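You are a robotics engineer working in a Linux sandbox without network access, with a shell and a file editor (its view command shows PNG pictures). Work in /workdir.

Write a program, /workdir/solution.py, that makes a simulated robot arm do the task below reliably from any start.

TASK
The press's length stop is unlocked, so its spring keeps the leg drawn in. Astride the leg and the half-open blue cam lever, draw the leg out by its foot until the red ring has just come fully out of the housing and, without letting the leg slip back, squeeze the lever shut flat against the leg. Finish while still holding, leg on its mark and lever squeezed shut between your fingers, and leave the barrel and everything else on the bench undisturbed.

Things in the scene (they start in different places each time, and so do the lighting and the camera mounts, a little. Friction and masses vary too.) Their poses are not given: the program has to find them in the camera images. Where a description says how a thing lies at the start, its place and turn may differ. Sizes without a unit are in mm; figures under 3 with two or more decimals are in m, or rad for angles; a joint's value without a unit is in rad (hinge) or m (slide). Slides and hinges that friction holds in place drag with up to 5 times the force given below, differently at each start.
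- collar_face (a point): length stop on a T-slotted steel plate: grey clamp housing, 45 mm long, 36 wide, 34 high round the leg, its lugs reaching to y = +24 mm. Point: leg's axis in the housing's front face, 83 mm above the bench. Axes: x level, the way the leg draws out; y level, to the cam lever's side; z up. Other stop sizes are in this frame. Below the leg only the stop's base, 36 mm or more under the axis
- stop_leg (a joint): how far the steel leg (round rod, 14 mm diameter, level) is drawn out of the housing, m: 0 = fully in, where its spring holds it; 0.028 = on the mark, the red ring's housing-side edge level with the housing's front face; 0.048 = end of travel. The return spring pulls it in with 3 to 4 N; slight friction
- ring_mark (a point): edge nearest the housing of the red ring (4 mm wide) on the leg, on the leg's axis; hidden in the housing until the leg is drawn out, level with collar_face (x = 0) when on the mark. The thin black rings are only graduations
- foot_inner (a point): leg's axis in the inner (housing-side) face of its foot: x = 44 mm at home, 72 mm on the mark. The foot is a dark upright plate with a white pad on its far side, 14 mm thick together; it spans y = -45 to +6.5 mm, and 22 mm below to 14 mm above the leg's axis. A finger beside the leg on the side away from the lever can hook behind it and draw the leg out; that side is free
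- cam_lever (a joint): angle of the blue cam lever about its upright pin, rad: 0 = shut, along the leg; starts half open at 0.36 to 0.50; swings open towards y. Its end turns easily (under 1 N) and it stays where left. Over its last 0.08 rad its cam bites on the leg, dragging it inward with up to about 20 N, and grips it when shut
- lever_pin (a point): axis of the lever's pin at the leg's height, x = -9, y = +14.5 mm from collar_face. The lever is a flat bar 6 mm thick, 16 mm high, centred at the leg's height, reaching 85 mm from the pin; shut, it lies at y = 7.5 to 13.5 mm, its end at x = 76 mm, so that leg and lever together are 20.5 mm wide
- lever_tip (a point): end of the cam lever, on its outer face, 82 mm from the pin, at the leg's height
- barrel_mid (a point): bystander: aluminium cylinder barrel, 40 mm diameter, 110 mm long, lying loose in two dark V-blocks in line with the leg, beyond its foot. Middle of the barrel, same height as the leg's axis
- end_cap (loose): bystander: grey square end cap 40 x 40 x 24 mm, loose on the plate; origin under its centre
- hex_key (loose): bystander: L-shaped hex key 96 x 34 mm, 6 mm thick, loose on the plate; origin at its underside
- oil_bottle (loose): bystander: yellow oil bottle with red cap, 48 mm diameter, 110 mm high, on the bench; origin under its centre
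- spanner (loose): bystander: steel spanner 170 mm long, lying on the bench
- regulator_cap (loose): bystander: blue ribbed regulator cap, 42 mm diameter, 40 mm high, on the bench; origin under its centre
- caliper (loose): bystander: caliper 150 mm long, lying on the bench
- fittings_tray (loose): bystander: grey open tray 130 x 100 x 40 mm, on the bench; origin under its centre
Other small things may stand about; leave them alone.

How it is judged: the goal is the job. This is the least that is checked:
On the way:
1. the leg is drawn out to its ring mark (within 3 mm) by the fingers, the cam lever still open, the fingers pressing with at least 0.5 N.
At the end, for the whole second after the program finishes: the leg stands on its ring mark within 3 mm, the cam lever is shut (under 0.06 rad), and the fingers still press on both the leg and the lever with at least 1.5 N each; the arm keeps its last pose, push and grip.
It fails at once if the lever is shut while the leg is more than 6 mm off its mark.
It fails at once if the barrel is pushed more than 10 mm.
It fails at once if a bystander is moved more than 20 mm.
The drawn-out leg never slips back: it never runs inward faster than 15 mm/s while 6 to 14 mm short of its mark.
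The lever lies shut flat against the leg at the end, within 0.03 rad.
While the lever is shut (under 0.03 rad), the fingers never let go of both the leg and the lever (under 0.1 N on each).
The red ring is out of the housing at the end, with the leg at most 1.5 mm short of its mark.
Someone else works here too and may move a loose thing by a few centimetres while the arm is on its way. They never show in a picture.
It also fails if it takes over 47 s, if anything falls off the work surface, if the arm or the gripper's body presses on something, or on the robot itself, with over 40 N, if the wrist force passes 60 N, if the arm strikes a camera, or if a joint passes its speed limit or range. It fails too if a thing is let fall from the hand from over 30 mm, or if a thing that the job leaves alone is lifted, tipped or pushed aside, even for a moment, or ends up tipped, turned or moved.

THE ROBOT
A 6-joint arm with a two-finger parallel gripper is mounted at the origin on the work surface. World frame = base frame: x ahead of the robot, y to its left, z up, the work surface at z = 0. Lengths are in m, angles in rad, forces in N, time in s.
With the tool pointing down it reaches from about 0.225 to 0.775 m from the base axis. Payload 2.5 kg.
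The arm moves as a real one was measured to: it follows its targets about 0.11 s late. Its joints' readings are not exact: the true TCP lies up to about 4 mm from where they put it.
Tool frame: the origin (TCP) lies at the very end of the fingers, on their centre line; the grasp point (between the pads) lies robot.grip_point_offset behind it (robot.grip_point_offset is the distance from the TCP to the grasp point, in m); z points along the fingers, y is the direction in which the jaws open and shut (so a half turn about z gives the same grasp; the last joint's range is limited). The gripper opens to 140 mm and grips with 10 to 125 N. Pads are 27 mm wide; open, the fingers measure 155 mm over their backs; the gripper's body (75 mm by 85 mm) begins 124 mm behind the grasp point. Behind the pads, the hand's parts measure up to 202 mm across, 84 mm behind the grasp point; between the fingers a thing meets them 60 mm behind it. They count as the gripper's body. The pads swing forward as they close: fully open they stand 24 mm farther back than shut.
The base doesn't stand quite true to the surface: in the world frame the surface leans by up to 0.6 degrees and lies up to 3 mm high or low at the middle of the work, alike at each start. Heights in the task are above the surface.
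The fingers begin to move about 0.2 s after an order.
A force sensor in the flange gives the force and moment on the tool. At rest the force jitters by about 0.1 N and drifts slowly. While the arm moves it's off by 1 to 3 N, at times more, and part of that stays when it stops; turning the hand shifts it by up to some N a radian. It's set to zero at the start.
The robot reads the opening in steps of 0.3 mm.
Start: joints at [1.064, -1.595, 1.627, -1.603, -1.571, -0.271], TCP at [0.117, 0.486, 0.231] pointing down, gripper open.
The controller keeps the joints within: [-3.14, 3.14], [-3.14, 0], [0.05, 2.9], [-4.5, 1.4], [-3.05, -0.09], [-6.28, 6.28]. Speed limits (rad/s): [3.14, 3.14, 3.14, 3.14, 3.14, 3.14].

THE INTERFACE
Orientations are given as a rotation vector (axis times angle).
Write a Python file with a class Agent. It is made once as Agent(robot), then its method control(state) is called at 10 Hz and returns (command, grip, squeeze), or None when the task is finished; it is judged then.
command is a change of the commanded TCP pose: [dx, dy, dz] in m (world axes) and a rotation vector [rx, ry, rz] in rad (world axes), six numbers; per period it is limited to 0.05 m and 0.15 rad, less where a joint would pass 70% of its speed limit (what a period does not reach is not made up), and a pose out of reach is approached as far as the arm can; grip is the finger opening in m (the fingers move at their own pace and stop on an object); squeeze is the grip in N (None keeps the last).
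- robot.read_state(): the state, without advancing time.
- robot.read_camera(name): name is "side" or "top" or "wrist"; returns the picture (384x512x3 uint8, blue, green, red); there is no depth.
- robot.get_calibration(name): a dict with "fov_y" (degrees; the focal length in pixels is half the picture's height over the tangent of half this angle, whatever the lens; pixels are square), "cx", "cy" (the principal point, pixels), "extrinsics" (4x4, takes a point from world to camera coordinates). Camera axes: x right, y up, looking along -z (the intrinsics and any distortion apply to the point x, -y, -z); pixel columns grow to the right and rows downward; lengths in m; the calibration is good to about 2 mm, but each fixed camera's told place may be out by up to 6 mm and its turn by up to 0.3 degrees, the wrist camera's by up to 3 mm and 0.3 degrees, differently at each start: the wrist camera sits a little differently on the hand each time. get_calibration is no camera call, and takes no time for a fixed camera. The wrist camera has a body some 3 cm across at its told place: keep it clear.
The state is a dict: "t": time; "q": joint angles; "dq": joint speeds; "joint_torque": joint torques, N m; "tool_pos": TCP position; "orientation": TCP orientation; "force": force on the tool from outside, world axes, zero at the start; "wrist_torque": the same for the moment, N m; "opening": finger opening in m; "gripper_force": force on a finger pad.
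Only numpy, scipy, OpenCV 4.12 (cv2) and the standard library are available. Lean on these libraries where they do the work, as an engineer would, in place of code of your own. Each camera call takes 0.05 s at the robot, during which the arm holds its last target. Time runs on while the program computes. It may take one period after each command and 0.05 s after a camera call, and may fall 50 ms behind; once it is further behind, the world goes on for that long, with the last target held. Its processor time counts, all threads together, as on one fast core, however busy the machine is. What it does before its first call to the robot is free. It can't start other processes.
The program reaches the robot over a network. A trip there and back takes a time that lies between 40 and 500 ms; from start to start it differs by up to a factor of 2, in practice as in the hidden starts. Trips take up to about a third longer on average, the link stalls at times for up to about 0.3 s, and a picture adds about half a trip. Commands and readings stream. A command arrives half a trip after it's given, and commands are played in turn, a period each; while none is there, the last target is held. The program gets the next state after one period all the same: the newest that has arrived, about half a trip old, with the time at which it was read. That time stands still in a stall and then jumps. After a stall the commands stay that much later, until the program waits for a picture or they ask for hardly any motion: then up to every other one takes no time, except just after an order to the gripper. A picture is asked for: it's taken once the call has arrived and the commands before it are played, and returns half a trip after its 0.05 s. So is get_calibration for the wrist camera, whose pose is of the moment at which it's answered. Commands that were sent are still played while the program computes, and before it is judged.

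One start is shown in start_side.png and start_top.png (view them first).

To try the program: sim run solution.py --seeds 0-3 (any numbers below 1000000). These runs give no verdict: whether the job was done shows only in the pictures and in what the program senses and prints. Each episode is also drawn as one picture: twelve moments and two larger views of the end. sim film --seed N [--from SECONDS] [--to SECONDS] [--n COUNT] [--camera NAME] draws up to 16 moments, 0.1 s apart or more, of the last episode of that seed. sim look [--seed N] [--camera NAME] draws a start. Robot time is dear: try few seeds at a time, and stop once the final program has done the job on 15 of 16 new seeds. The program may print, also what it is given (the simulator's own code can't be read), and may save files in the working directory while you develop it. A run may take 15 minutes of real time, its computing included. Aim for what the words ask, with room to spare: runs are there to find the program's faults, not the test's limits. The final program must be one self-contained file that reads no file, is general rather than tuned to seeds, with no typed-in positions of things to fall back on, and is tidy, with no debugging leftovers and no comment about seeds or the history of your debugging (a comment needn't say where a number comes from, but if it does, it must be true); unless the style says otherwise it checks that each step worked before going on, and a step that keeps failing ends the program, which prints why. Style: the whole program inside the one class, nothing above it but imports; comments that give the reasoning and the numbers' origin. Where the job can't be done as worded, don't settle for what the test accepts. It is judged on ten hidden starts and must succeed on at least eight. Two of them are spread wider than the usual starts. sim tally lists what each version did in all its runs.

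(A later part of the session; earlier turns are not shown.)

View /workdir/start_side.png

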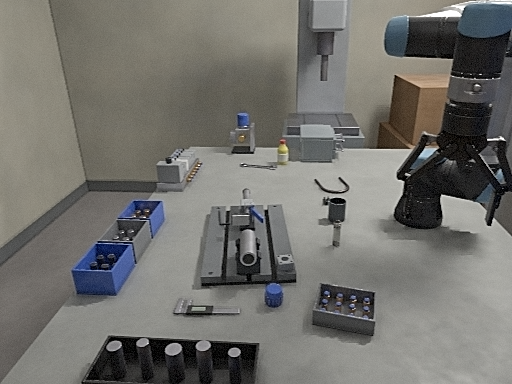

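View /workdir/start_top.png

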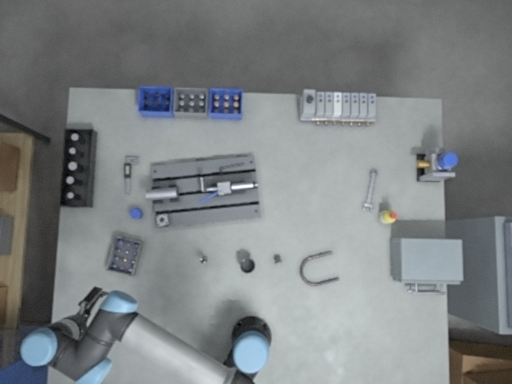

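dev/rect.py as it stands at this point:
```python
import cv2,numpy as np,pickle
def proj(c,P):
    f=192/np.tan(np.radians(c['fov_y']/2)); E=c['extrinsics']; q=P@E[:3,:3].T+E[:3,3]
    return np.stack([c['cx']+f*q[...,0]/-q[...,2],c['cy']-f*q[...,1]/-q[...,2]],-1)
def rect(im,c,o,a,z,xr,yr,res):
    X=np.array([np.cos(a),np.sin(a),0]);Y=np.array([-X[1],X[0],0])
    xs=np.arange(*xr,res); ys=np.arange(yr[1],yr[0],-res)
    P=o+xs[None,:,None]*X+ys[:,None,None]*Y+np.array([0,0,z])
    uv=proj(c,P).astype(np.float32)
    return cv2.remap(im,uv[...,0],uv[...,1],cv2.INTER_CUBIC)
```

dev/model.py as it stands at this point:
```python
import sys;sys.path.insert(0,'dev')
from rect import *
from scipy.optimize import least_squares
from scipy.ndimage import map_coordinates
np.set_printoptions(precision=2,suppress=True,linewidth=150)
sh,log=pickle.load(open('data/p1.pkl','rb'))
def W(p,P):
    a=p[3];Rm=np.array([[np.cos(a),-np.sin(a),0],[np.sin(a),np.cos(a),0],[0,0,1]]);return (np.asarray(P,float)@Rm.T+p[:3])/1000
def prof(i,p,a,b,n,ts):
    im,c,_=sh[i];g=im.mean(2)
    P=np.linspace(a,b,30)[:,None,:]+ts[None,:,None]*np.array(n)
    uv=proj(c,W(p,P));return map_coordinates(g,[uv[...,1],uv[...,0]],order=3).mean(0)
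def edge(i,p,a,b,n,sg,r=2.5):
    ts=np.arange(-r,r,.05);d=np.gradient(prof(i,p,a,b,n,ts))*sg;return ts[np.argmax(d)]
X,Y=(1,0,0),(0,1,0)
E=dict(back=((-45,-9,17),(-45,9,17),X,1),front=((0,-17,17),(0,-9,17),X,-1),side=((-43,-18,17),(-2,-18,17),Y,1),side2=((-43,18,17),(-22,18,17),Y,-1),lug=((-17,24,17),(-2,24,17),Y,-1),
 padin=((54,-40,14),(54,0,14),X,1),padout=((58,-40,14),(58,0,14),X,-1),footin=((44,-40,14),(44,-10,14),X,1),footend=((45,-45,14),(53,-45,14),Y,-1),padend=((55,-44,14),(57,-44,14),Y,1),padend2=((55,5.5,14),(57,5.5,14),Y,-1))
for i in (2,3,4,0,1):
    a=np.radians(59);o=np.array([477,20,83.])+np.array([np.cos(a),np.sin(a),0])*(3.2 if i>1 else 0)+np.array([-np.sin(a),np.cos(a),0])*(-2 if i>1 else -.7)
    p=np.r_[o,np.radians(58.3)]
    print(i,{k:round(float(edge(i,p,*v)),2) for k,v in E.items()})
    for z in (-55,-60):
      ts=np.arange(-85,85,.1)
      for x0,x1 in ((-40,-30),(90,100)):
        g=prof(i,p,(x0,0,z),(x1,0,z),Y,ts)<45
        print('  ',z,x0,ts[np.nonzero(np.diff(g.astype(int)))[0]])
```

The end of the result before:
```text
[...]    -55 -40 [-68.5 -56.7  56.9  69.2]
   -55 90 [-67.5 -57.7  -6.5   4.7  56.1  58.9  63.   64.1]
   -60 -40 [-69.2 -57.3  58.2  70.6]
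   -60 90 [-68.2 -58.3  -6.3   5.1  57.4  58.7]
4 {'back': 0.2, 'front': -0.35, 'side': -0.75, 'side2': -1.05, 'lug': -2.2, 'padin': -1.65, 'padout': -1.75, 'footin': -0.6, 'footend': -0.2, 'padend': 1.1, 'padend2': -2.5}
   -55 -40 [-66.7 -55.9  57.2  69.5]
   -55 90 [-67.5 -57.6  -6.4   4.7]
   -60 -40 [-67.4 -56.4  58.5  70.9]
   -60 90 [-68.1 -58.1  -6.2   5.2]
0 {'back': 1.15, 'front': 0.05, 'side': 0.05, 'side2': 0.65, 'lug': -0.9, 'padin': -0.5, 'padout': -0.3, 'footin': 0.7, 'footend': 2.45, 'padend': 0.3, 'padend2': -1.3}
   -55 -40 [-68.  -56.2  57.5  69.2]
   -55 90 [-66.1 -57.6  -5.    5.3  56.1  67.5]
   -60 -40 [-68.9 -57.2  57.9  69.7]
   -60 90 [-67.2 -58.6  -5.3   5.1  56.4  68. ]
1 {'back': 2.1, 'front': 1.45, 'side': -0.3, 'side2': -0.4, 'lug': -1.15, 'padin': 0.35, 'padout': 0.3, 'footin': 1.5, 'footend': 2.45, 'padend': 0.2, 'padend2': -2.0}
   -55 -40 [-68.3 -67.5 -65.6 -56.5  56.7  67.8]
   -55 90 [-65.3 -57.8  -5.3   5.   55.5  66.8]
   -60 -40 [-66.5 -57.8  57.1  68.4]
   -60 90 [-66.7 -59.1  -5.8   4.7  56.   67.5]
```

```bash
cd /workdir; for s in $(seq 6 29); do sim look --seed $s --camera top >/dev/null; done; ls pics | wc -l; sim tally
cat > solution.py <<'E'
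import itertools

import cv2
import numpy as np
from scipy.optimize import minimize
from scipy.spatial.transform import Rotation


class Agent:
    """Draws the length stop's leg out to its ring and squeezes the cam lever shut.

    Places are in mm in the stop's frame (origin collar_face, x the way the leg draws out,
    y to the lever's side, z up). A pose of the stop is (x, y, z in world mm, heading in rad).
    """

    AXIS_HEIGHT = 83.0
    FOOT_X = 44.0
    MARK = 28.0
    RING_WIDTH = 4.0
    LEG_RADIUS = 7.0
    PIN = np.array([-9.0, 14.5])
    SHUT_WIDTH = 20.5
    SHUT_CENTRE = 3.25
    PAD_WIDTH = 27.0
    SLOT_Y, SLOT_Z = 62.5, -55.0

    # start, end, unit step towards the brighter side
    HOUSING_EDGES = [
        ((0, -17, 17), (0, -9, 17), (-1, 0, 0)),
        ((-44.5, -9, 17), (-44.5, 9, 17), (1, 0, 0)),
        ((-43, -18, 17), (-23, -18, 17), (0, 1, 0)),
        ((-21, -18, 17), (-2, -18, 17), (0, 1, 0)),
        ((-43, 18, 17), (-22, 18, 17), (0, -1, 0)),
        ((-17, 23.5, 17), (-2, 23.5, 17), (0, -1, 0)),
    ]
    FOOT_EDGES = [
        ((53.5, -40, 13), (53.5, 0, 13), (1, 0, 0)),
        ((57.5, -40, 13), (57.5, 0, 13), (-1, 0, 0)),
    ]

    def __init__(self, robot):
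        self.robot = robot
        self.state = robot.read_state()
        self.target = 1000 * np.array(self.state["tool_pos"])
        tool_x = Rotation.from_rotvec(self.state["orientation"]).apply([1, 0, 0])
        self.yaw = np.arctan2(tool_x[1], tool_x[0])
        self.opening = 1000 * self.state["opening"]
        self.squeeze = 20.0
        self.depth = -1000 * robot.grip_point_offset
        self.pose = None
        self.lens = None
        self.steps = self.job()

    def control(self, state):
        self.state = state
        try:
            return next(self.steps, None)
        except RuntimeError as error:
            print(f"Stopped at {state['t']:.1f} s: {error}")
            return None

    # ---------------------------------------------------------------- geometry
    @staticmethod
    def to_world(poses, points):
        poses, points = np.asarray(poses, float), np.asarray(points, float)
        x, y, z, heading = (poses[..., i, None] for i in range(4))
        c, s = np.cos(heading), np.sin(heading)
        px, py, pz = points.reshape(-1, 3).T
        return np.stack([x + c * px - s * py, y + s * px + c * py, z + pz], -1)

    def to_stop(self, vector):
        return Rotation.from_euler("z", -self.pose[3]).apply(vector)

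    def tool_frame(self):
        state = self.robot.read_state()
        frame = np.eye(4)
        frame[:3, :3] = Rotation.from_rotvec(state["orientation"]).as_matrix()
        frame[:3, 3] = state["tool_pos"]
        return frame

    # ---------------------------------------------------------------- vision
    @staticmethod
    def make_view(image, calibration, extrinsics):
        focal = image.shape[0] / 2 / np.tan(np.radians(calibration["fov_y"]) / 2)
        intrinsics = np.array([[focal, 0, calibration["cx"]], [0, focal, calibration["cy"]], [0, 0, 1]])
        matrix = intrinsics @ np.diag([1, -1, -1]) @ np.asarray(extrinsics)[:3] @ np.diag([1, 1, 1, 1000])
        blue, green, red = cv2.split(image.astype(np.float32))
        grey = (blue + green + red) / 3
        return {"matrix": matrix, "grey": cv2.GaussianBlur(grey, (0, 0), 0.6),
                "blue": blue - (red + green) / 2, "red": red - (blue + green) / 2}

    def sample(self, view, channel, poses, points):
        image_points = self.to_world(np.atleast_2d(poses), points) @ view["matrix"][:, :3].T + view["matrix"][:, 3]
        pixels = (image_points[..., :2] / image_points[..., 2:]).astype(np.float32)
        return cv2.remap(view[channel], pixels, None, cv2.INTER_LINEAR, borderMode=cv2.BORDER_REPLICATE)

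    def ridge(self, view, channel, poses, start, end, flank, count=12):
        line = np.linspace(start, end, count)
        middle, left, right = (self.sample(view, channel, poses, line + k * np.array(flank)) for k in (0, 1, -1))
        return middle, left, right

    def slot_score(self, view, poses, x_range):
        scores = []
        for y in (-self.SLOT_Y, self.SLOT_Y):
            middle, left, right = self.ridge(view, "grey", poses, (x_range[0], y, self.SLOT_Z), (x_range[1], y, self.SLOT_Z), (0, 12, 0), 20)
            scores.append(np.clip(1 - middle / (np.minimum(left, right) + 1), 0, 1).mean(1))
        return np.sqrt(scores[0] * scores[1])

    def lever_line(self, angle, reach):
        along = np.array([np.cos(angle), np.sin(angle)])
        across = np.array([-along[1], along[0]])
        return np.r_[self.PIN + reach * along - 4 * across, 8.0]

    def find_from_above(self, view):
        thin_blue = cv2.morphologyEx(view["blue"], cv2.MORPH_TOPHAT, np.ones((7, 7), np.uint8))
        _, _, stats, centres = cv2.connectedComponentsWithStats((thin_blue > 14).astype(np.uint8))
        matrix = view["matrix"]
        plane = np.c_[matrix[:, :2], matrix[:, 2] * (self.AXIS_HEIGHT + 8) + matrix[:, 3]]
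        spots = cv2.perspectiveTransform(centres[None], np.linalg.inv(plane))[0]
        radius = np.linalg.norm(spots, axis=1)
        spots = spots[(stats[:, cv2.CC_STAT_AREA] >= 6) & (stats[:, cv2.CC_STAT_AREA] < 200) & (radius > 225) & (radius < 800)]
        middle = self.lever_line(0.43, 48)

        def score(poses):
            blue, left, right = self.ridge(view, "blue", poses, self.lever_line(0.43, 18), self.lever_line(0.43, 80), (-6, 14, 0))
            lever = np.clip((blue - np.maximum(left, right)) / 30, 0, 1).mean(1)
            body = self.sample(view, "grey", poses, np.linspace((-40, 0, 17), (-5, 0, 17), 5)).mean(1)
            return lever * self.slot_score(view, poses, (-120, 220))

        best, best_score = None, 0
        for spot in spots:
            turns = np.array([(*spot, self.AXIS_HEIGHT, a) for a in np.radians(np.arange(0, 360, 2))])
            offsets = [(-middle[0], dy - middle[1], 0) for dy in (-5, 0, 5)]
            poses = np.c_[self.to_world(turns, offsets).reshape(-1, 3), np.repeat(turns[:, 3], 3)]
            scores = score(poses)
            if scores.max() > best_score:
                best, best_score = poses[scores.argmax()], scores.max()
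        return best, best_score

    def edge_score(self, view, poses, edges, half_step):
        points = np.concatenate([np.linspace(start, end, 8) for start, end, _ in edges])
        steps = half_step * np.repeat([step for _, _, step in edges], 8, axis=0)
        contrast = self.sample(view, "grey", poses, points + steps) - self.sample(view, "grey", poses, points - steps)
        return np.arcsinh(contrast / 20).mean(1)

    def slot_edges(self):
        return [((x, side * self.SLOT_Y + 5.5 * k, self.SLOT_Z), (x + 70, side * self.SLOT_Y + 5.5 * k, self.SLOT_Z), (0, k, 0))
                for side in (-1, 1) for k in (-1, 1) for x in (-110, -30)]

    def shifted(self, pose, shifts):
        shifts = np.atleast_2d(shifts)
        return np.c_[self.to_world(pose, shifts[:, :3]), pose[3] + shifts[:, 3] / 100]

    def search(self, score, pose, *ranges):
        poses = self.shifted(pose, list(itertools.product(*ranges)))
        return poses[score(poses).argmax()]

    def polish(self, score, pose, free):
        basis = np.eye(4)[free]
        simplex = np.r_[np.zeros((1, len(free))), np.eye(len(free))]
        result = minimize(lambda v: -score(self.shifted(pose, v @ basis))[0], simplex[0], method="Nelder-Mead",
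                          options={"initial_simplex": simplex, "xatol": 0.03, "fatol": 1e-3})
        return self.shifted(pose, result.x @ basis)[0], -result.fun

    def find_close_up(self, view, pose):
        slots, parts = self.slot_edges(), self.HOUSING_EDGES + self.FOOT_EDGES
        pose = self.search(lambda p: self.edge_score(view, p, slots, 3.0), pose, [0], np.arange(-30, 31, 2), [0], np.arange(-12, 13, 1.5))
        pose = self.search(lambda p: self.edge_score(view, p, parts, 1.5), pose, np.arange(-35, 36, 1), np.arange(-4, 5, 1), [-6, 0, 6], [0])
        on_slots, _ = self.polish(lambda p: self.edge_score(view, p, slots, 1.0), pose, [1, 2, 3])
        pose[3] = on_slots[3]
        return self.polish(lambda p: self.edge_score(view, p, parts, 0.8), pose, [0, 1, 2])

    def look(self):
        yield from self.hold(3)
        image = self.robot.read_camera("wrist")
        if self.lens is None:
            self.lens = self.robot.get_calibration("wrist")
            self.mount = np.asarray(self.lens["extrinsics"]) @ self.tool_frame()
        return self.make_view(image, self.lens, self.mount @ np.linalg.inv(self.tool_frame()))

    # ---------------------------------------------------------------- motion
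    def hold(self, periods):
        for _ in range(periods):
            yield np.zeros(6), self.opening / 1000, self.squeeze

    def move(self, place, seconds, opening=None, yaw=None):
        shift = self.to_world(self.pose, place)[0] - self.target
        turn = 0.0 if yaw is None else yaw - self.yaw
        widen = 0.0 if opening is None else opening - self.opening
        phase = np.linspace(0, 1, int(np.ceil(10 * seconds)) + 1)
        for share in np.diff(phase**2 * (3 - 2 * phase)):
            self.target = self.target + share * shift
            self.yaw += share * turn
            self.opening += share * widen
            yield np.r_[share * shift / 1000, 0, 0, share * turn], self.opening / 1000, self.squeeze

    def facing(self):
        return self.yaw + (self.pose[3] - self.yaw) % (2 * np.pi) - np.pi

    def job(self):
        calibration = self.robot.get_calibration("top")
        view = self.make_view(self.robot.read_camera("top"), calibration, calibration["extrinsics"])
        self.pose, score = self.find_from_above(view)
        print(self.pose, score)
        yaw = (self.pose[3] + np.pi / 2) % (2 * np.pi) - np.pi / 2 - np.pi
        yield from self.move((22, 23, 100), max(2.5, abs(yaw - self.yaw) / 0.9), 80, yaw)
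        yield from self.move((22, 23, 45), 0.7)
        for _ in range(2):
            view = yield from self.look()
            self.pose, score = self.find_close_up(view, self.pose)
            print(self.pose, score)
            yield from self.move((22, 23, 35), 0.7, None, self.facing())
        yield from self.move((22, 23, self.depth), 1.5)
        view = yield from self.look()
        print(self.find_close_up(view, self.pose))
        yield from self.move((30.5 + 15, 23, self.depth), 1.5)
        yield from self.look()
        yield from self.move((30.5 + 26, 23, self.depth), 1.0)
        yield from self.look()
        yield from self.move((30.5 + 31, 23, self.depth), 0.6)
        yield from self.look()
        yield from self.move((30.5 + 31, 8, self.depth), 1.5, 44)
        yield from self.look()
        for w, y in ((32, 3.25), (26, 3.25), (22, 3.25), (10, 3.25), (10, 2.25), (10, 4.25)):
            yield from self.move((30.5 + 31, y, self.depth), 0.8, w)
            yield from self.look()
E
cat > dev/vis0.py <<'E'
import sys,glob,time;sys.path[:0]=['dev','.']
from rect import *
from solution import Agent
np.set_printoptions(precision=3,suppress=True,linewidth=150)
A=Agent.__new__(Agent)
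d=pickle.load(open(glob.glob('data/p0*')[0],'rb'));c=d['top'][0]
tiles=[]
for i in list(range(1,7))+list(range(9,33)):
    im=cv2.imread(f'pics/look_{i}.png');t=time.time()
    v=A.make_view(im,c,c['extrinsics']);p,s=A.find_from_above(v);print(i,p,round(s,3),round(time.time()-t,2))
    r=rect(im,c,p[:3]/1000,p[3],0.01,(-.2,.3),(-.15,.15),.0016);cv2.drawMarker(r,(125,94),(0,0,255),0,10);tiles.append(r)
cv2.imwrite('m.png',np.vstack([np.hstack(tiles[i:i+5]) for i in range(0,30,5)]))
sh,log=pickle.load(open('data/p1.pkl','rb'))
for im,c,st in sh[2:]:
    t=time.time();print(A.find_close_up(A.make_view(im,c,c['extrinsics']),np.array([465,30,83,1.1])),time.time()-t)
E
python3 dev/vis0.py
```

View /workdir/m.png

```text
33
version 1, dev/probe0.py: 1 runs, on seeds 0; peak wrist force 0 N, highest fall 0 mm, largest shift of a thing to be left alone 0 mm
version 2, dev/probe1.py: 1 runs, on seeds 0; peak wrist force 1 N, highest fall 0 mm, largest shift of a thing to be left alone 0 mm
The program as it stands hasn't run.
1 [484.693  23.303  83.      1.012] 0.503 0.06
2 [627.653 -50.792  83.      2.059] 0.46 0.07
3 [604.777  -0.645  83.      1.257] 0.344 0.04
4 [ 600.915 -153.823   83.       1.571] 0.363 0.02
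5 [473.556  32.491  83.      1.431] 0.21 0.04
6 [458.673 103.153  83.      1.326] 0.22 0.03
9 [611.001   3.612  83.      1.955] 0.206 0.04
10 [563.505  96.265  83.      1.361] 0.506 0.06
11 [521.449 -14.945  83.      1.641] 0.352 0.02
12 [ 605.174 -131.741   83.       1.466] 0.407 0.05
13 [ 609.03  -190.082   83.       0.908] 0.408 0.03
14 [ 522.726 -147.109   83.       0.628] 0.427 0.03
15 [563.55   32.198  83.      1.361] 0.392 0.03
16 [553.28  -33.541  83.      1.326] 0.251 0.01
17 [ 485.893 -132.96    83.       1.361] 0.478 0.02
18 [564.931  86.319  83.      1.606] 0.319 0.02
19 [487.509 101.182  83.      1.536] 0.475 0.03
20 [575.472 -29.334  83.      1.85 ] 0.248 0.02
21 [595.263 -57.644  83.      1.012] 0.571 0.09
22 [596.696 -45.299  83.      1.222] 0.33 0.02
23 [ 641.423 -113.423   83.       1.466] 0.415 0.02
24 [ 587.733 -122.318   83.       1.187] 0.283 0.02
25 [651.832  -4.16   83.      1.85 ] 0.407 0.05
26 [ 533.759 -107.254   83.       1.012] 0.409 0.02
27 [ 459.53  -175.064   83.       1.047] 0.217 0.05
28 [ 512.539 -229.07    83.       0.977] 0.261 0.02
29 [510.613 -45.83   83.      1.955] 0.285 0.02
30 [ 486.694 -167.136   83.       0.873] 0.521 0.02
31 [477.083  40.475  83.      1.676] 0.53 0.06
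32 [476.229 -94.383  83.      1.152] 0.29 0.04
(array([481.174,  21.9  ,  81.858,   1.006]), np.float64(1.7301161289215088)) 0.07683610916137695
(array([481.291,  21.954,  80.393,   1.007]), np.float64(1.8741226196289062)) 0.07590460777282715
(array([481.027,  21.39 ,  81.132,   1.008]), np.float64(1.478662133216858)) 0.07786440849304199
(array([481.003,  21.473,  81.168,   1.007]), np.float64(1.6661533117294312)) 0.07341504096984863
(array([480.929,  21.619,  80.913,   1.01 ]), np.float64(1.4851646423339844)) 0.05939531326293945
(array([480.879,  21.584,  80.729,   1.008]), np.float64(1.3243188858032227)) 0.06709837913513184
```

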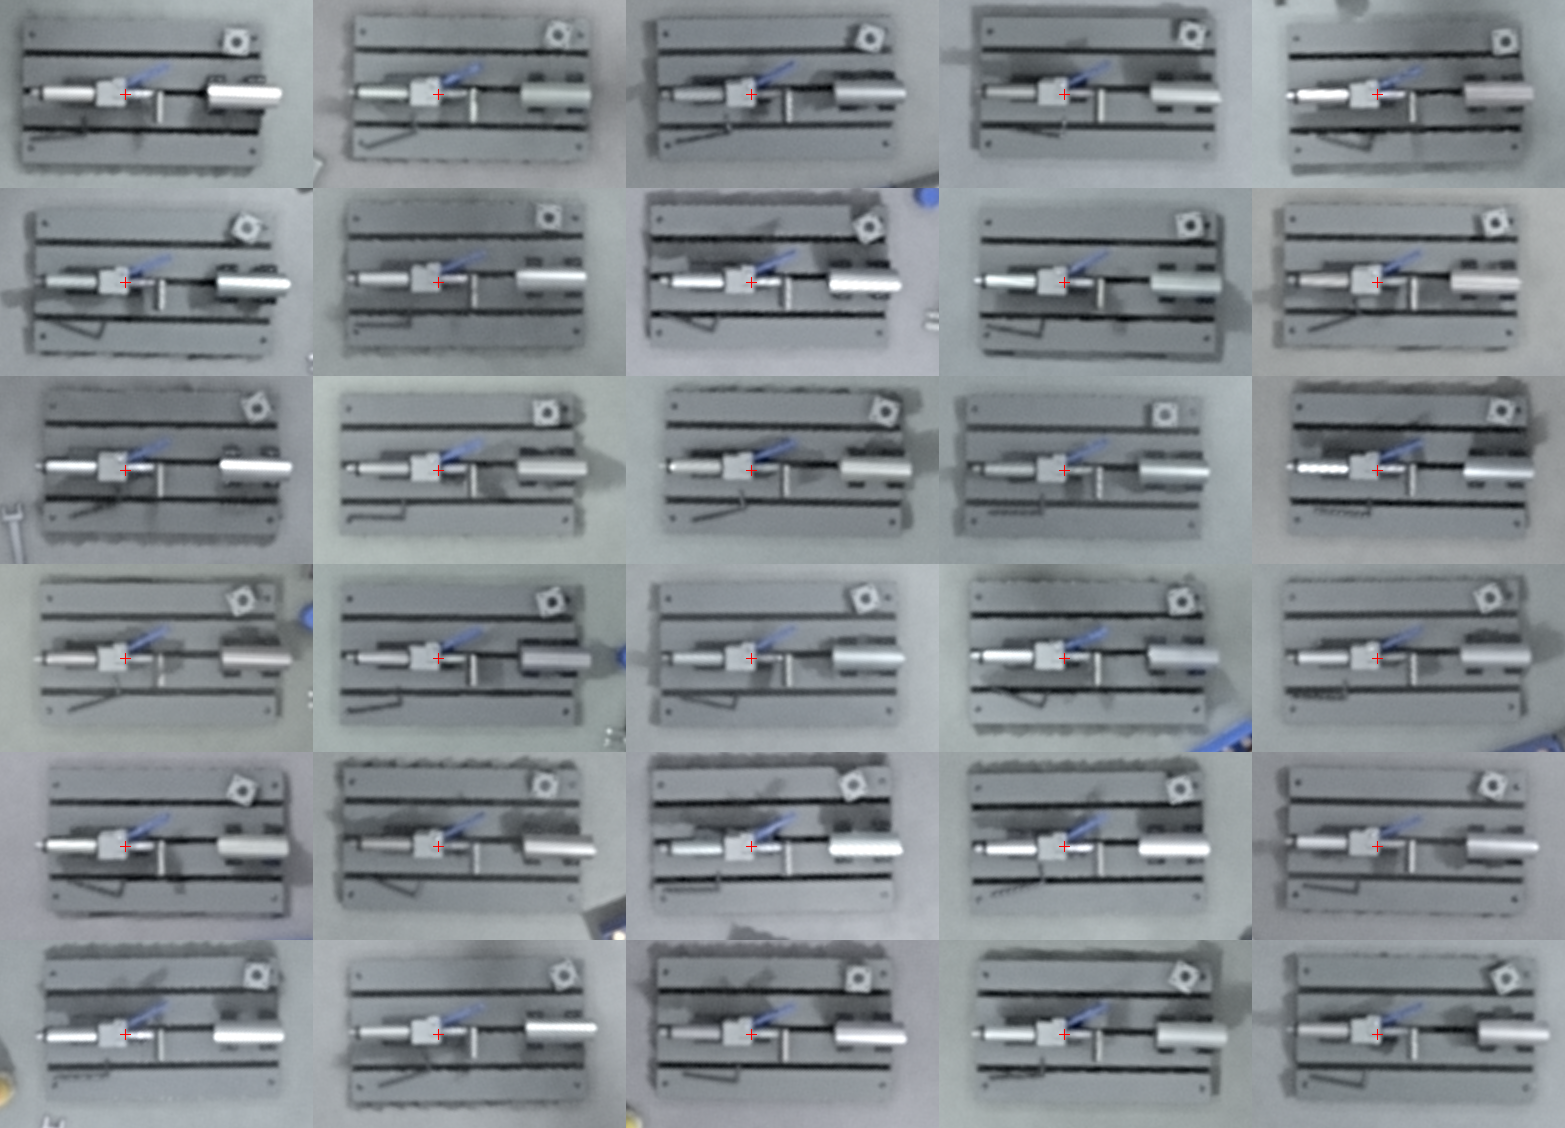

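```bash
cd /workdir; cat > dev/tail.py <<'E'


import pickle as _pk, time as _tm
_Base = Agent
class _Rob:
    def __init__(s, r, rec): s._r=r; s.rec=rec; s.grip_point_offset=r.grip_point_offset
    def read_state(s): return s._r.read_state()
    def get_calibration(s,n):
        c=s._r.get_calibration(n); s.rec['cal'][n]=c; return c
    def read_camera(s,n):
        im=s._r.read_camera(n); a=s.agent
        s.rec['shots'].append(dict(name=n,im=im,st=s._r.read_state(),pose=None if a.pose is None else a.pose.copy(),target=a.target.copy(),opening=a.opening)); return im
class Agent(_Base):
    def __init__(s, robot):
        np.set_printoptions(precision=3,suppress=True,linewidth=150)
        s.rec=dict(cal={},shots=[],log=[]); r=_Rob(robot,s.rec); r.agent=s
        super().__init__(r)
    def control(s, st):
        out=super().control(st)
        s.rec['log'].append((st,s.target.copy(),s.opening))
        if out is None:
            s.robot.read_camera('wrist')
            s.rec['mount']=getattr(s,'mount',None); s.rec['pose']=s.pose
            n='/workdir/data/r_%d.pkl'%int(_tm.time()*10); _pk.dump(s.rec,open(n,'wb')); print(n)
        return out
E
cat > dev/show.py <<'E'
import sys,glob;sys.path[:0]=['dev','.']
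from rect import *
from scipy.spatial.transform import Rotation as R
np.set_printoptions(precision=2,suppress=True,linewidth=170)
def load(f):
    d=pickle.load(open(f,'rb'))
    for s in d['shots']:
        if s['name']=='wrist':
            T=np.eye(4);T[:3,:3]=R.from_rotvec(s['st']['orientation']).as_matrix();T[:3,3]=s['st']['tool_pos']
            s['c']=dict(d['cal']['wrist'],extrinsics=d['mount']@np.linalg.inv(T))
    return d
if __name__=='__main__':
    d=load(sorted(glob.glob('data/r_*'))[int(sys.argv[1])]);p=d['pose'];Ri=R.from_euler('z',-p[3])
    tiles=[]
    for s in d['shots'][1:]:
        st=s['st'];print(round(st['t'],1),Ri.apply(st['tool_pos']*1000-p[:3]),Ri.apply(s['target']-p[:3]),Ri.apply(st['force']),round(st['opening']*1000,1),round(st['gripper_force'],1))
        tiles.append(rect(s['im'],s['c'],p[:3]/1000,p[3],0.007,(-.03,.1),(-.04,.06),.00025))
    while len(tiles)%3: tiles.append(tiles[0]*0)
    cv2.imwrite('m.png',np.vstack([np.hstack(tiles[i:i+3]) for i in range(0,len(tiles),3)]))
    if len(sys.argv)>2:
        for st,t,o in d['log']:
            if st['t']>float(sys.argv[2]): print(round(st['t'],2),Ri.apply(st['tool_pos']*1000-p[:3]),Ri.apply(t-p[:3]),Ri.apply(st['force']),round(st['opening']*1000,1),round(o,1),round(st['gripper_force'],1))
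E
cat solution.py dev/tail.py > dev/logged.py; sim run dev/logged.py --seeds 1; python3 dev/show.py -1 10
```

View /workdir/m.png

```text
seed 1: ran (25.22 s)
  peaks (forces smoothed over 0.04 s; joint_speed as a share of its limit): {'wrist_N': 23.29, 'joint_speed': 0.28}
  printed:
    [622.779 -37.393  83.      2.025] 0.47659662
    [630.131 -44.718  77.606   2.03 ] 1.5285327434539795
    [629.878 -44.806  77.152   2.033] 1.6038846969604492
    (array([630.103, -45.365,  77.797,   2.037]), np.float64(1.4924440383911133))
    /workdir/data/r_17992144601.pkl
seed 1 drawn, picture: /workdir/pics/film_3_1.png
1 run
4.3 [31.98 25.88 50.84] [31.98 25.88 50.85] [6.4  3.23 0.11] 80.0 0.0
5.7 [22.04 22.67 35.45] [22.03 22.67 35.45] [6.35 2.89 0.66] 80.0 0.0
8.5 [ 22.   23.  -18.8] [ 22.   23.  -18.8] [5.86 2.97 1.04] 80.0 0.0
10.5 [ 44.9   23.01 -18.65] [ 45.5  23.  -18.8] [ 1.12  2.57 -0.79] 80.0 2.0
12.1 [ 55.81  22.98 -18.57] [ 56.5  23.  -18.8] [ 0.88  3.14 -0.04] 80.0 2.2
13.3 [ 60.77  22.98 -18.55] [ 61.5  23.  -18.8] [1.28 3.55 0.75] 80.0 2.2
15.3 [ 60.8    7.49 -18.29] [ 61.5   8.  -18.8] [2.15 0.08 1.52] 44.1 2.4
16.7 [ 60.81   2.75 -18.33] [ 61.5    3.25 -18.8 ] [1.84 0.25 0.76] 32.2 2.4
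18.1 [ 60.79   3.24 -18.43] [ 61.5    3.25 -18.8 ] [2.44 4.27 2.84] 26.1 4.4
19.5 [ 60.78   4.04 -18.61] [ 61.5    3.25 -18.8 ] [ 2.73 11.86  5.86] 22.4 8.3
20.8 [ 60.74   4.52 -18.71] [ 61.5    3.25 -18.8 ] [ 2.76 16.5   7.35] 18.0 19.9
22.2 [ 60.72   4.19 -18.74] [ 61.5    2.25 -18.8 ] [ 4.4  23.53 11.73] 17.6 21.1
23.6 [ 60.68   4.79 -18.65] [ 61.5    4.25 -18.8 ] [1.87 7.99 3.13] 17.6 22.5
23.9 [ 60.68   4.79 -18.65] [ 61.5    4.25 -18.8 ] [1.31 7.91 3.32] 17.6 22.5
10.07 [ 44.13  23.01 -18.66] [ 45.5  23.  -18.8] [ 1.79  2.74 -0.9 ] 80.0 80.0 2.0
10.16 [ 44.67  23.   -18.65] [ 45.5  23.  -18.8] [ 1.23  2.99 -0.36] 80.0 80.0 2.0
10.26 [ 44.87  23.   -18.65] [ 45.81  23.   -18.8 ] [ 1.56  2.52 -0.67] 80.0 80.0 2.0
10.64 [ 44.9   23.01 -18.65] [ 46.64  23.   -18.8 ] [ 1.14  2.76 -0.44] 80.0 80.0 2.0
10.74 [ 44.9   23.01 -18.65] [ 47.88  23.   -18.8 ] [ 1.15  2.45 -0.38] 80.0 80.0 2.0
10.84 [ 45.1   23.01 -18.65] [ 49.37  23.   -18.8 ] [ 1.23  2.65 -0.41] 80.0 80.0 2.0
10.93 [ 45.65  23.01 -18.65] [ 51.   23.  -18.8] [ 1.1   2.72 -0.48] 80.0 80.0 2.0
11.03 [ 46.66  23.01 -18.64] [ 52.63  23.   -18.8 ] [ 1.48  2.32 -0.2 ] 80.0 80.0 2.1
11.14 [ 48.11  23.   -18.62] [ 54.12  23.   -18.8 ] [ 1.31  2.33 -0.9 ] 80.0 80.0 2.1
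11.23 [ 49.51  23.   -18.62] [ 55.36  23.   -18.8 ] [ 1.22  3.14 -0.13] 80.0 80.0 2.1
11.34 [ 51.03  22.99 -18.6 ] [ 56.19  23.   -18.8 ] [ 1.44  2.89 -0.3 ] 80.0 80.0 2.1
11.44 [ 52.54  22.99 -18.6 ] [ 56.5  23.  -18.8] [ 0.49  3.08 -0.18] 80.0 80.0 2.2
11.53 [ 53.8   22.99 -18.59] [ 56.5  23.  -18.8] [0.36 2.78 0.18] 80.0 80.0 2.2
11.62 [ 54.81  22.99 -18.58] [ 56.5  23.  -18.8] [ 0.92  2.96 -0.22] 80.0 80.0 2.2
11.73 [ 55.54  22.98 -18.57] [ 56.5  23.  -18.8] [ 0.89  2.93 -0.41] 80.0 80.0 2.2
11.84 [ 55.78  22.98 -18.57] [ 56.87  23.   -18.8 ] [0.68 3.35 0.07] 80.0 80.0 2.2
12.22 [ 55.81  22.98 -18.57] [ 57.8  23.  -18.8] [ 0.84  2.88 -0.18] 80.0 80.0 2.2
12.32 [ 55.82  22.99 -18.58] [ 59.   23.  -18.8] [ 0.85  3.12 -0.1 ] 80.0 80.0 2.2
12.42 [ 56.06  22.99 -18.57] [ 60.2  23.  -18.8] [0.44 3.34 0.29] 80.0 80.0 2.2
12.52 [ 56.74  22.98 -18.57] [ 61.13  23.   -18.8 ] [1.28 3.32 1.03] 80.0 80.0 2.2
12.61 [ 57.69  22.99 -18.56] [ 61.5  23.  -18.8] [1.51 3.02 0.89] 80.0 80.0 2.2
12.71 [ 58.85  22.99 -18.56] [ 61.5  23.  -18.8] [1.3  3.25 1.52] 80.0 80.0 2.2
12.82 [ 59.91  22.98 -18.54] [ 61.5  23.  -18.8] [1.52 3.17 0.81] 80.0 80.0 2.2
12.92 [ 60.54  22.98 -18.55] [ 61.5  23.  -18.8] [1.55 3.3  1.06] 80.0 80.0 2.2
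13.02 [ 60.75  22.98 -18.54] [ 61.5   22.81 -18.8 ] [1.07 3.26 0.73] 80.0 79.5 2.2
13.38 [ 60.77  22.98 -18.54] [ 61.5   22.27 -18.8 ] [1.48 3.13 0.89] 80.0 78.3 2.2
13.48 [ 60.77  22.97 -18.54] [ 61.5   21.44 -18.8 ] [1.08 3.43 0.85] 80.0 76.3 2.2
13.58 [ 60.77  22.9  -18.55] [ 61.5   20.37 -18.8 ] [1.5  5.16 1.66] 80.0 73.7 2.1
13.68 [ 60.76  22.57 -18.51] [ 61.5   19.11 -18.8 ] [1.74 6.06 2.32] 79.7 70.7 2.0
13.78 [ 60.75  21.78 -18.45] [ 61.5   17.72 -18.8 ] [2.08 6.04 2.38] 78.3 67.3 1.9
13.88 [ 60.74  20.69 -18.39] [ 61.5   16.25 -18.8 ] [2.27 5.63 2.87] 76.3 63.8 1.9
13.98 [ 60.74  19.4  -18.34] [ 61.5   14.75 -18.8 ] [2.67 4.63 3.63] 73.9 60.2 1.9
14.07 [ 60.75  18.11 -18.31] [ 61.5   13.28 -18.8 ] [2.76 3.03 3.15] 70.9 56.7 1.9
14.18 [ 60.78  16.6  -18.32] [ 61.5   11.89 -18.8 ] [2.07 3.78 4.38] 67.5 53.3 2.3
14.28 [ 60.79  15.11 -18.32] [ 61.5   10.63 -18.8 ] [3.04 4.66 3.92] 64.1 50.3 2.2
14.38 [ 60.81  13.72 -18.33] [ 61.5    9.56 -18.8 ] [2.93 3.59 2.85] 60.3 47.7 2.3
14.48 [ 60.81  12.19 -18.33] [ 61.5    8.73 -18.8 ] [3.2  4.44 2.3 ] 56.6 45.7 2.2
14.58 [ 60.82  10.87 -18.34] [ 61.5    8.19 -18.8 ] [3.02 3.57 2.32] 53.6 44.5 2.2
14.68 [ 60.82   9.78 -18.34] [ 61.5   8.  -18.8] [2.51 1.71 1.44] 50.5 44.0 2.3
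14.78 [ 60.8    8.74 -18.32] [ 61.5   8.  -18.8] [2.07 2.28 2.26] 47.8 44.0 2.3
14.88 [ 60.8    8.04 -18.31] [ 61.5   8.  -18.8] [2.52 1.38 1.85] 45.8 44.0 2.3
14.98 [ 60.81   7.65 -18.3 ] [ 61.5   8.  -18.8] [2.36 0.37 1.45] 44.4 44.0 2.3
15.08 [ 60.8    7.5  -18.29] [ 61.5   7.8 -18.8] [1.92 0.15 1.25] 44.1 43.5 2.4
15.45 [ 60.81   7.49 -18.29] [ 61.5    7.26 -18.8 ] [1.77 0.29 1.31] 44.1 42.1 2.4
15.53 [ 60.8    7.49 -18.3 ] [ 61.5   6.5 -18.8] [2.13 0.25 1.13] 44.1 40.2 2.4
15.65 [ 60.8    7.42 -18.3 ] [ 61.5    5.63 -18.8 ] [2.2  1.57 1.75] 44.1 38.0 2.3
15.75 [ 60.8    7.1  -18.28] [ 61.5    4.75 -18.8 ] [2.94 3.02 2.62] 43.4 35.8 2.1
15.85 [ 60.8    6.53 -18.28] [ 61.5    3.99 -18.8 ] [2.78 2.84 2.75] 42.0 33.9 2.2
15.94 [ 60.8    5.87 -18.3 ] [ 61.5    3.45 -18.8 ] [2.   0.7  1.68] 40.3 32.5 2.2
16.05 [ 60.8    4.91 -18.32] [ 61.5    3.25 -18.8 ] [2.48 2.14 1.26] 38.3 32.0 2.3
16.15 [ 60.81   4.08 -18.32] [ 61.5    3.25 -18.8 ] [1.92 1.32 0.95] 35.9 32.0 2.3
16.25 [ 60.8    3.4  -18.33] [ 61.5    3.25 -18.8 ] [2.11 1.16 0.73] 33.9 32.0 2.4
16.35 [ 60.8    2.96 -18.32] [ 61.5    3.25 -18.8 ] [1.77 0.58 0.7 ] 32.5 32.0 2.4
16.45 [ 60.81   2.78 -18.32] [ 61.5    3.25 -18.8 ] [ 1.66 -0.03  0.84] 32.2 31.7 2.4
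16.81 [ 60.8    2.75 -18.33] [ 61.5    3.25 -18.8 ] [2.06 0.32 1.17] 32.2 31.1 2.4
16.92 [ 60.81   2.75 -18.33] [ 61.5    3.25 -18.8 ] [1.77 0.4  1.18] 32.2 30.1 2.4
17.0 [ 60.8    2.75 -18.33] [ 61.5    3.25 -18.8 ] [1.9  0.3  1.32] 32.2 29.0 2.4
17.12 [ 60.8    2.73 -18.32] [ 61.5    3.25 -18.8 ] [1.62 0.02 0.75] 31.9 27.9 2.4
17.22 [ 60.79   2.72 -18.32] [ 61.5    3.25 -18.8 ] [1.71 0.3  1.04] 31.2 26.9 2.3
17.32 [ 60.8    2.73 -18.32] [ 61.5    3.25 -18.8 ] [1.83 0.09 1.08] 30.2 26.3 2.3
17.41 [ 60.8    2.73 -18.32] [ 61.5    3.25 -18.8 ] [1.9  0.26 0.55] 29.2 26.0 2.3
17.52 [ 60.8    2.82 -18.35] [ 61.5    3.25 -18.8 ] [1.6  1.33 1.37] 28.1 26.0 2.9
17.61 [ 60.8    3.   -18.39] [ 61.5    3.25 -18.8 ] [2.31 3.46 2.32] 27.1 26.0 3.7
17.71 [ 60.79   3.15 -18.42] [ 61.5    3.25 -18.8 ] [2.39 4.34 2.36] 26.4 26.0 4.3
17.82 [ 60.8    3.23 -18.43] [ 61.5    3.25 -18.8 ] [2.53 4.81 2.66] 26.1 25.8 4.4
18.2 [ 60.79   3.24 -18.43] [ 61.5    3.25 -18.8 ] [2.6  4.48 2.89] 26.1 25.4 4.4
18.29 [ 60.79   3.24 -18.43] [ 61.5    3.25 -18.8 ] [2.45 4.63 2.74] 26.1 24.7 4.4
18.4 [ 60.79   3.23 -18.43] [ 61.5    3.25 -18.8 ] [2.42 4.28 2.6 ] 26.1 24.0 4.4
18.49 [ 60.79   3.28 -18.44] [ 61.5    3.25 -18.8 ] [2.72 4.98 3.18] 26.1 23.3 4.6
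18.6 [ 60.79   3.36 -18.46] [ 61.5    3.25 -18.8 ] [2.85 5.91 3.24] 25.4 22.6 5.0
18.7 [ 60.8    3.49 -18.5 ] [ 61.5    3.25 -18.8 ] [2.78 6.6  3.8 ] 25.1 22.2 5.6
18.79 [ 60.79   3.62 -18.52] [ 61.5    3.25 -18.8 ] [2.85 8.35 4.16] 24.4 22.0 6.3
18.9 [ 60.79   3.77 -18.56] [ 61.5    3.25 -18.8 ] [2.74 9.37 4.97] 23.4 22.0 7.1
19.0 [ 60.79   3.9  -18.59] [ 61.5    3.25 -18.8 ] [ 2.94 10.59  5.24] 23.1 22.0 7.7
19.1 [ 60.78   3.99 -18.61] [ 61.5    3.25 -18.8 ] [ 3.19 11.28  5.61] 22.4 22.0 8.2
19.2 [ 60.78   4.04 -18.61] [ 61.5    3.25 -18.8 ] [ 2.91 11.79  5.95] 22.4 21.5 8.3
19.56 [ 60.78   4.04 -18.61] [ 61.5    3.25 -18.8 ] [ 2.85 11.79  5.73] 22.4 20.1 8.3
19.67 [ 60.78   4.04 -18.61] [ 61.5    3.25 -18.8 ] [ 2.89 11.73  5.74] 22.4 18.2 8.3
19.77 [ 60.78   4.04 -18.6 ] [ 61.5    3.25 -18.8 ] [ 2.91 11.9   5.42] 22.4 16.0 8.3
19.87 [ 60.77   4.13 -18.63] [ 61.5    3.25 -18.8 ] [ 2.92 12.59  6.06] 21.7 13.8 8.9
19.96 [ 60.77   4.37 -18.69] [ 61.5    3.25 -18.8 ] [ 3.22 15.49  7.39] 20.7 11.9 10.2
20.07 [ 60.76   4.71 -18.77] [ 61.5    3.25 -18.8 ] [ 3.51 18.51  8.7 ] 18.6 10.5 13.3
20.16 [ 60.74   4.52 -18.71] [ 61.5    3.25 -18.8 ] [ 3.35 16.11  7.36] 18.0 10.0 19.9
20.27 [ 60.74   4.52 -18.71] [ 61.5    3.25 -18.8 ] [ 3.3  16.2   7.22] 18.0 10.0 19.9
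20.36 [ 60.74   4.52 -18.71] [ 61.5    3.25 -18.8 ] [ 3.41 16.63  7.24] 18.0 10.0 19.9
20.46 [ 60.73   4.52 -18.71] [ 61.5    3.25 -18.8 ] [ 3.17 16.24  7.42] 18.0 10.0 19.9
20.57 [ 60.73   4.53 -18.71] [ 61.5    3.21 -18.8 ] [ 2.97 16.39  7.27] 18.0 10.0 19.9
20.93 [ 60.74   4.52 -18.71] [ 61.5    3.09 -18.8 ] [ 2.89 16.24  7.3 ] 18.0 10.0 19.9
21.04 [ 60.74   4.52 -18.72] [ 61.5    2.93 -18.8 ] [ 3.17 16.7   7.55] 18.0 10.0 19.9
21.14 [ 60.74   4.51 -18.71] [ 61.5    2.75 -18.8 ] [ 2.91 16.77  7.56] 18.0 10.0 19.9
21.24 [ 60.74   4.48 -18.72] [ 61.5    2.57 -18.8 ] [ 2.91 17.05  8.14] 18.0 10.0 20.0
21.34 [ 60.74   4.43 -18.73] [ 61.5    2.41 -18.8 ] [ 3.58 18.58  8.32] 17.6 10.0 20.1
21.44 [ 60.73   4.37 -18.74] [ 61.5    2.29 -18.8 ] [ 3.75 19.95  9.36] 17.6 10.0 20.4
21.54 [ 60.73   4.31 -18.74] [ 61.5    2.25 -18.8 ] [ 3.85 20.96 10.24] 17.6 10.0 20.6
21.64 [ 60.73   4.26 -18.74] [ 61.5    2.25 -18.8 ] [ 4.22 21.94 11.21] 17.6 10.0 20.8
21.73 [ 60.72   4.23 -18.74] [ 61.5    2.25 -18.8 ] [ 4.08 23.47 11.56] 17.6 10.0 21.0
21.84 [ 60.72   4.2  -18.75] [ 61.5    2.25 -18.8 ] [ 4.66 23.78 11.74] 17.6 10.0 21.1
21.93 [ 60.72   4.19 -18.74] [ 61.5    2.34 -18.8 ] [ 4.19 23.77 11.56] 17.6 10.0 21.1
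22.31 [ 60.72   4.19 -18.74] [ 61.5    2.56 -18.8 ] [ 4.36 23.66 11.54] 17.6 10.0 21.1
22.4 [ 60.72   4.2  -18.75] [ 61.5    2.88 -18.8 ] [ 4.7  23.77 11.8 ] 17.6 10.0 21.1
22.51 [ 60.69   4.23 -18.74] [ 61.5    3.25 -18.8 ] [ 4.25 23.03 11.3 ] 17.6 10.0 21.1
22.61 [ 60.65   4.3  -18.74] [ 61.5    3.62 -18.8 ] [ 3.63 21.38 10.61] 17.6 10.0 21.0
22.71 [ 60.65   4.38 -18.72] [ 61.5    3.94 -18.8 ] [ 3.21 19.05  8.84] 17.6 10.0 21.1
22.81 [ 60.66   4.48 -18.7 ] [ 61.5    4.16 -18.8 ] [ 2.76 15.96  7.52] 17.6 10.0 21.1
22.91 [ 60.67   4.58 -18.69] [ 61.5    4.25 -18.8 ] [ 2.35 13.29  6.03] 17.6 10.0 21.2
22.99 [ 60.68   4.65 -18.67] [ 61.5    4.25 -18.8 ] [ 2.05 11.54  5.09] 17.6 10.0 21.8
23.1 [ 60.68   4.74 -18.66] [ 61.5    4.25 -18.8 ] [1.87 9.52 3.88] 17.6 10.0 22.2
23.21 [ 60.68   4.78 -18.65] [ 61.5    4.25 -18.8 ] [1.74 8.12 3.27] 17.6 10.0 22.5
23.3 [ 60.69   4.79 -18.65] [ 61.5    4.25 -18.8 ] [1.77 7.84 3.04] 17.6 10.0 22.5
```

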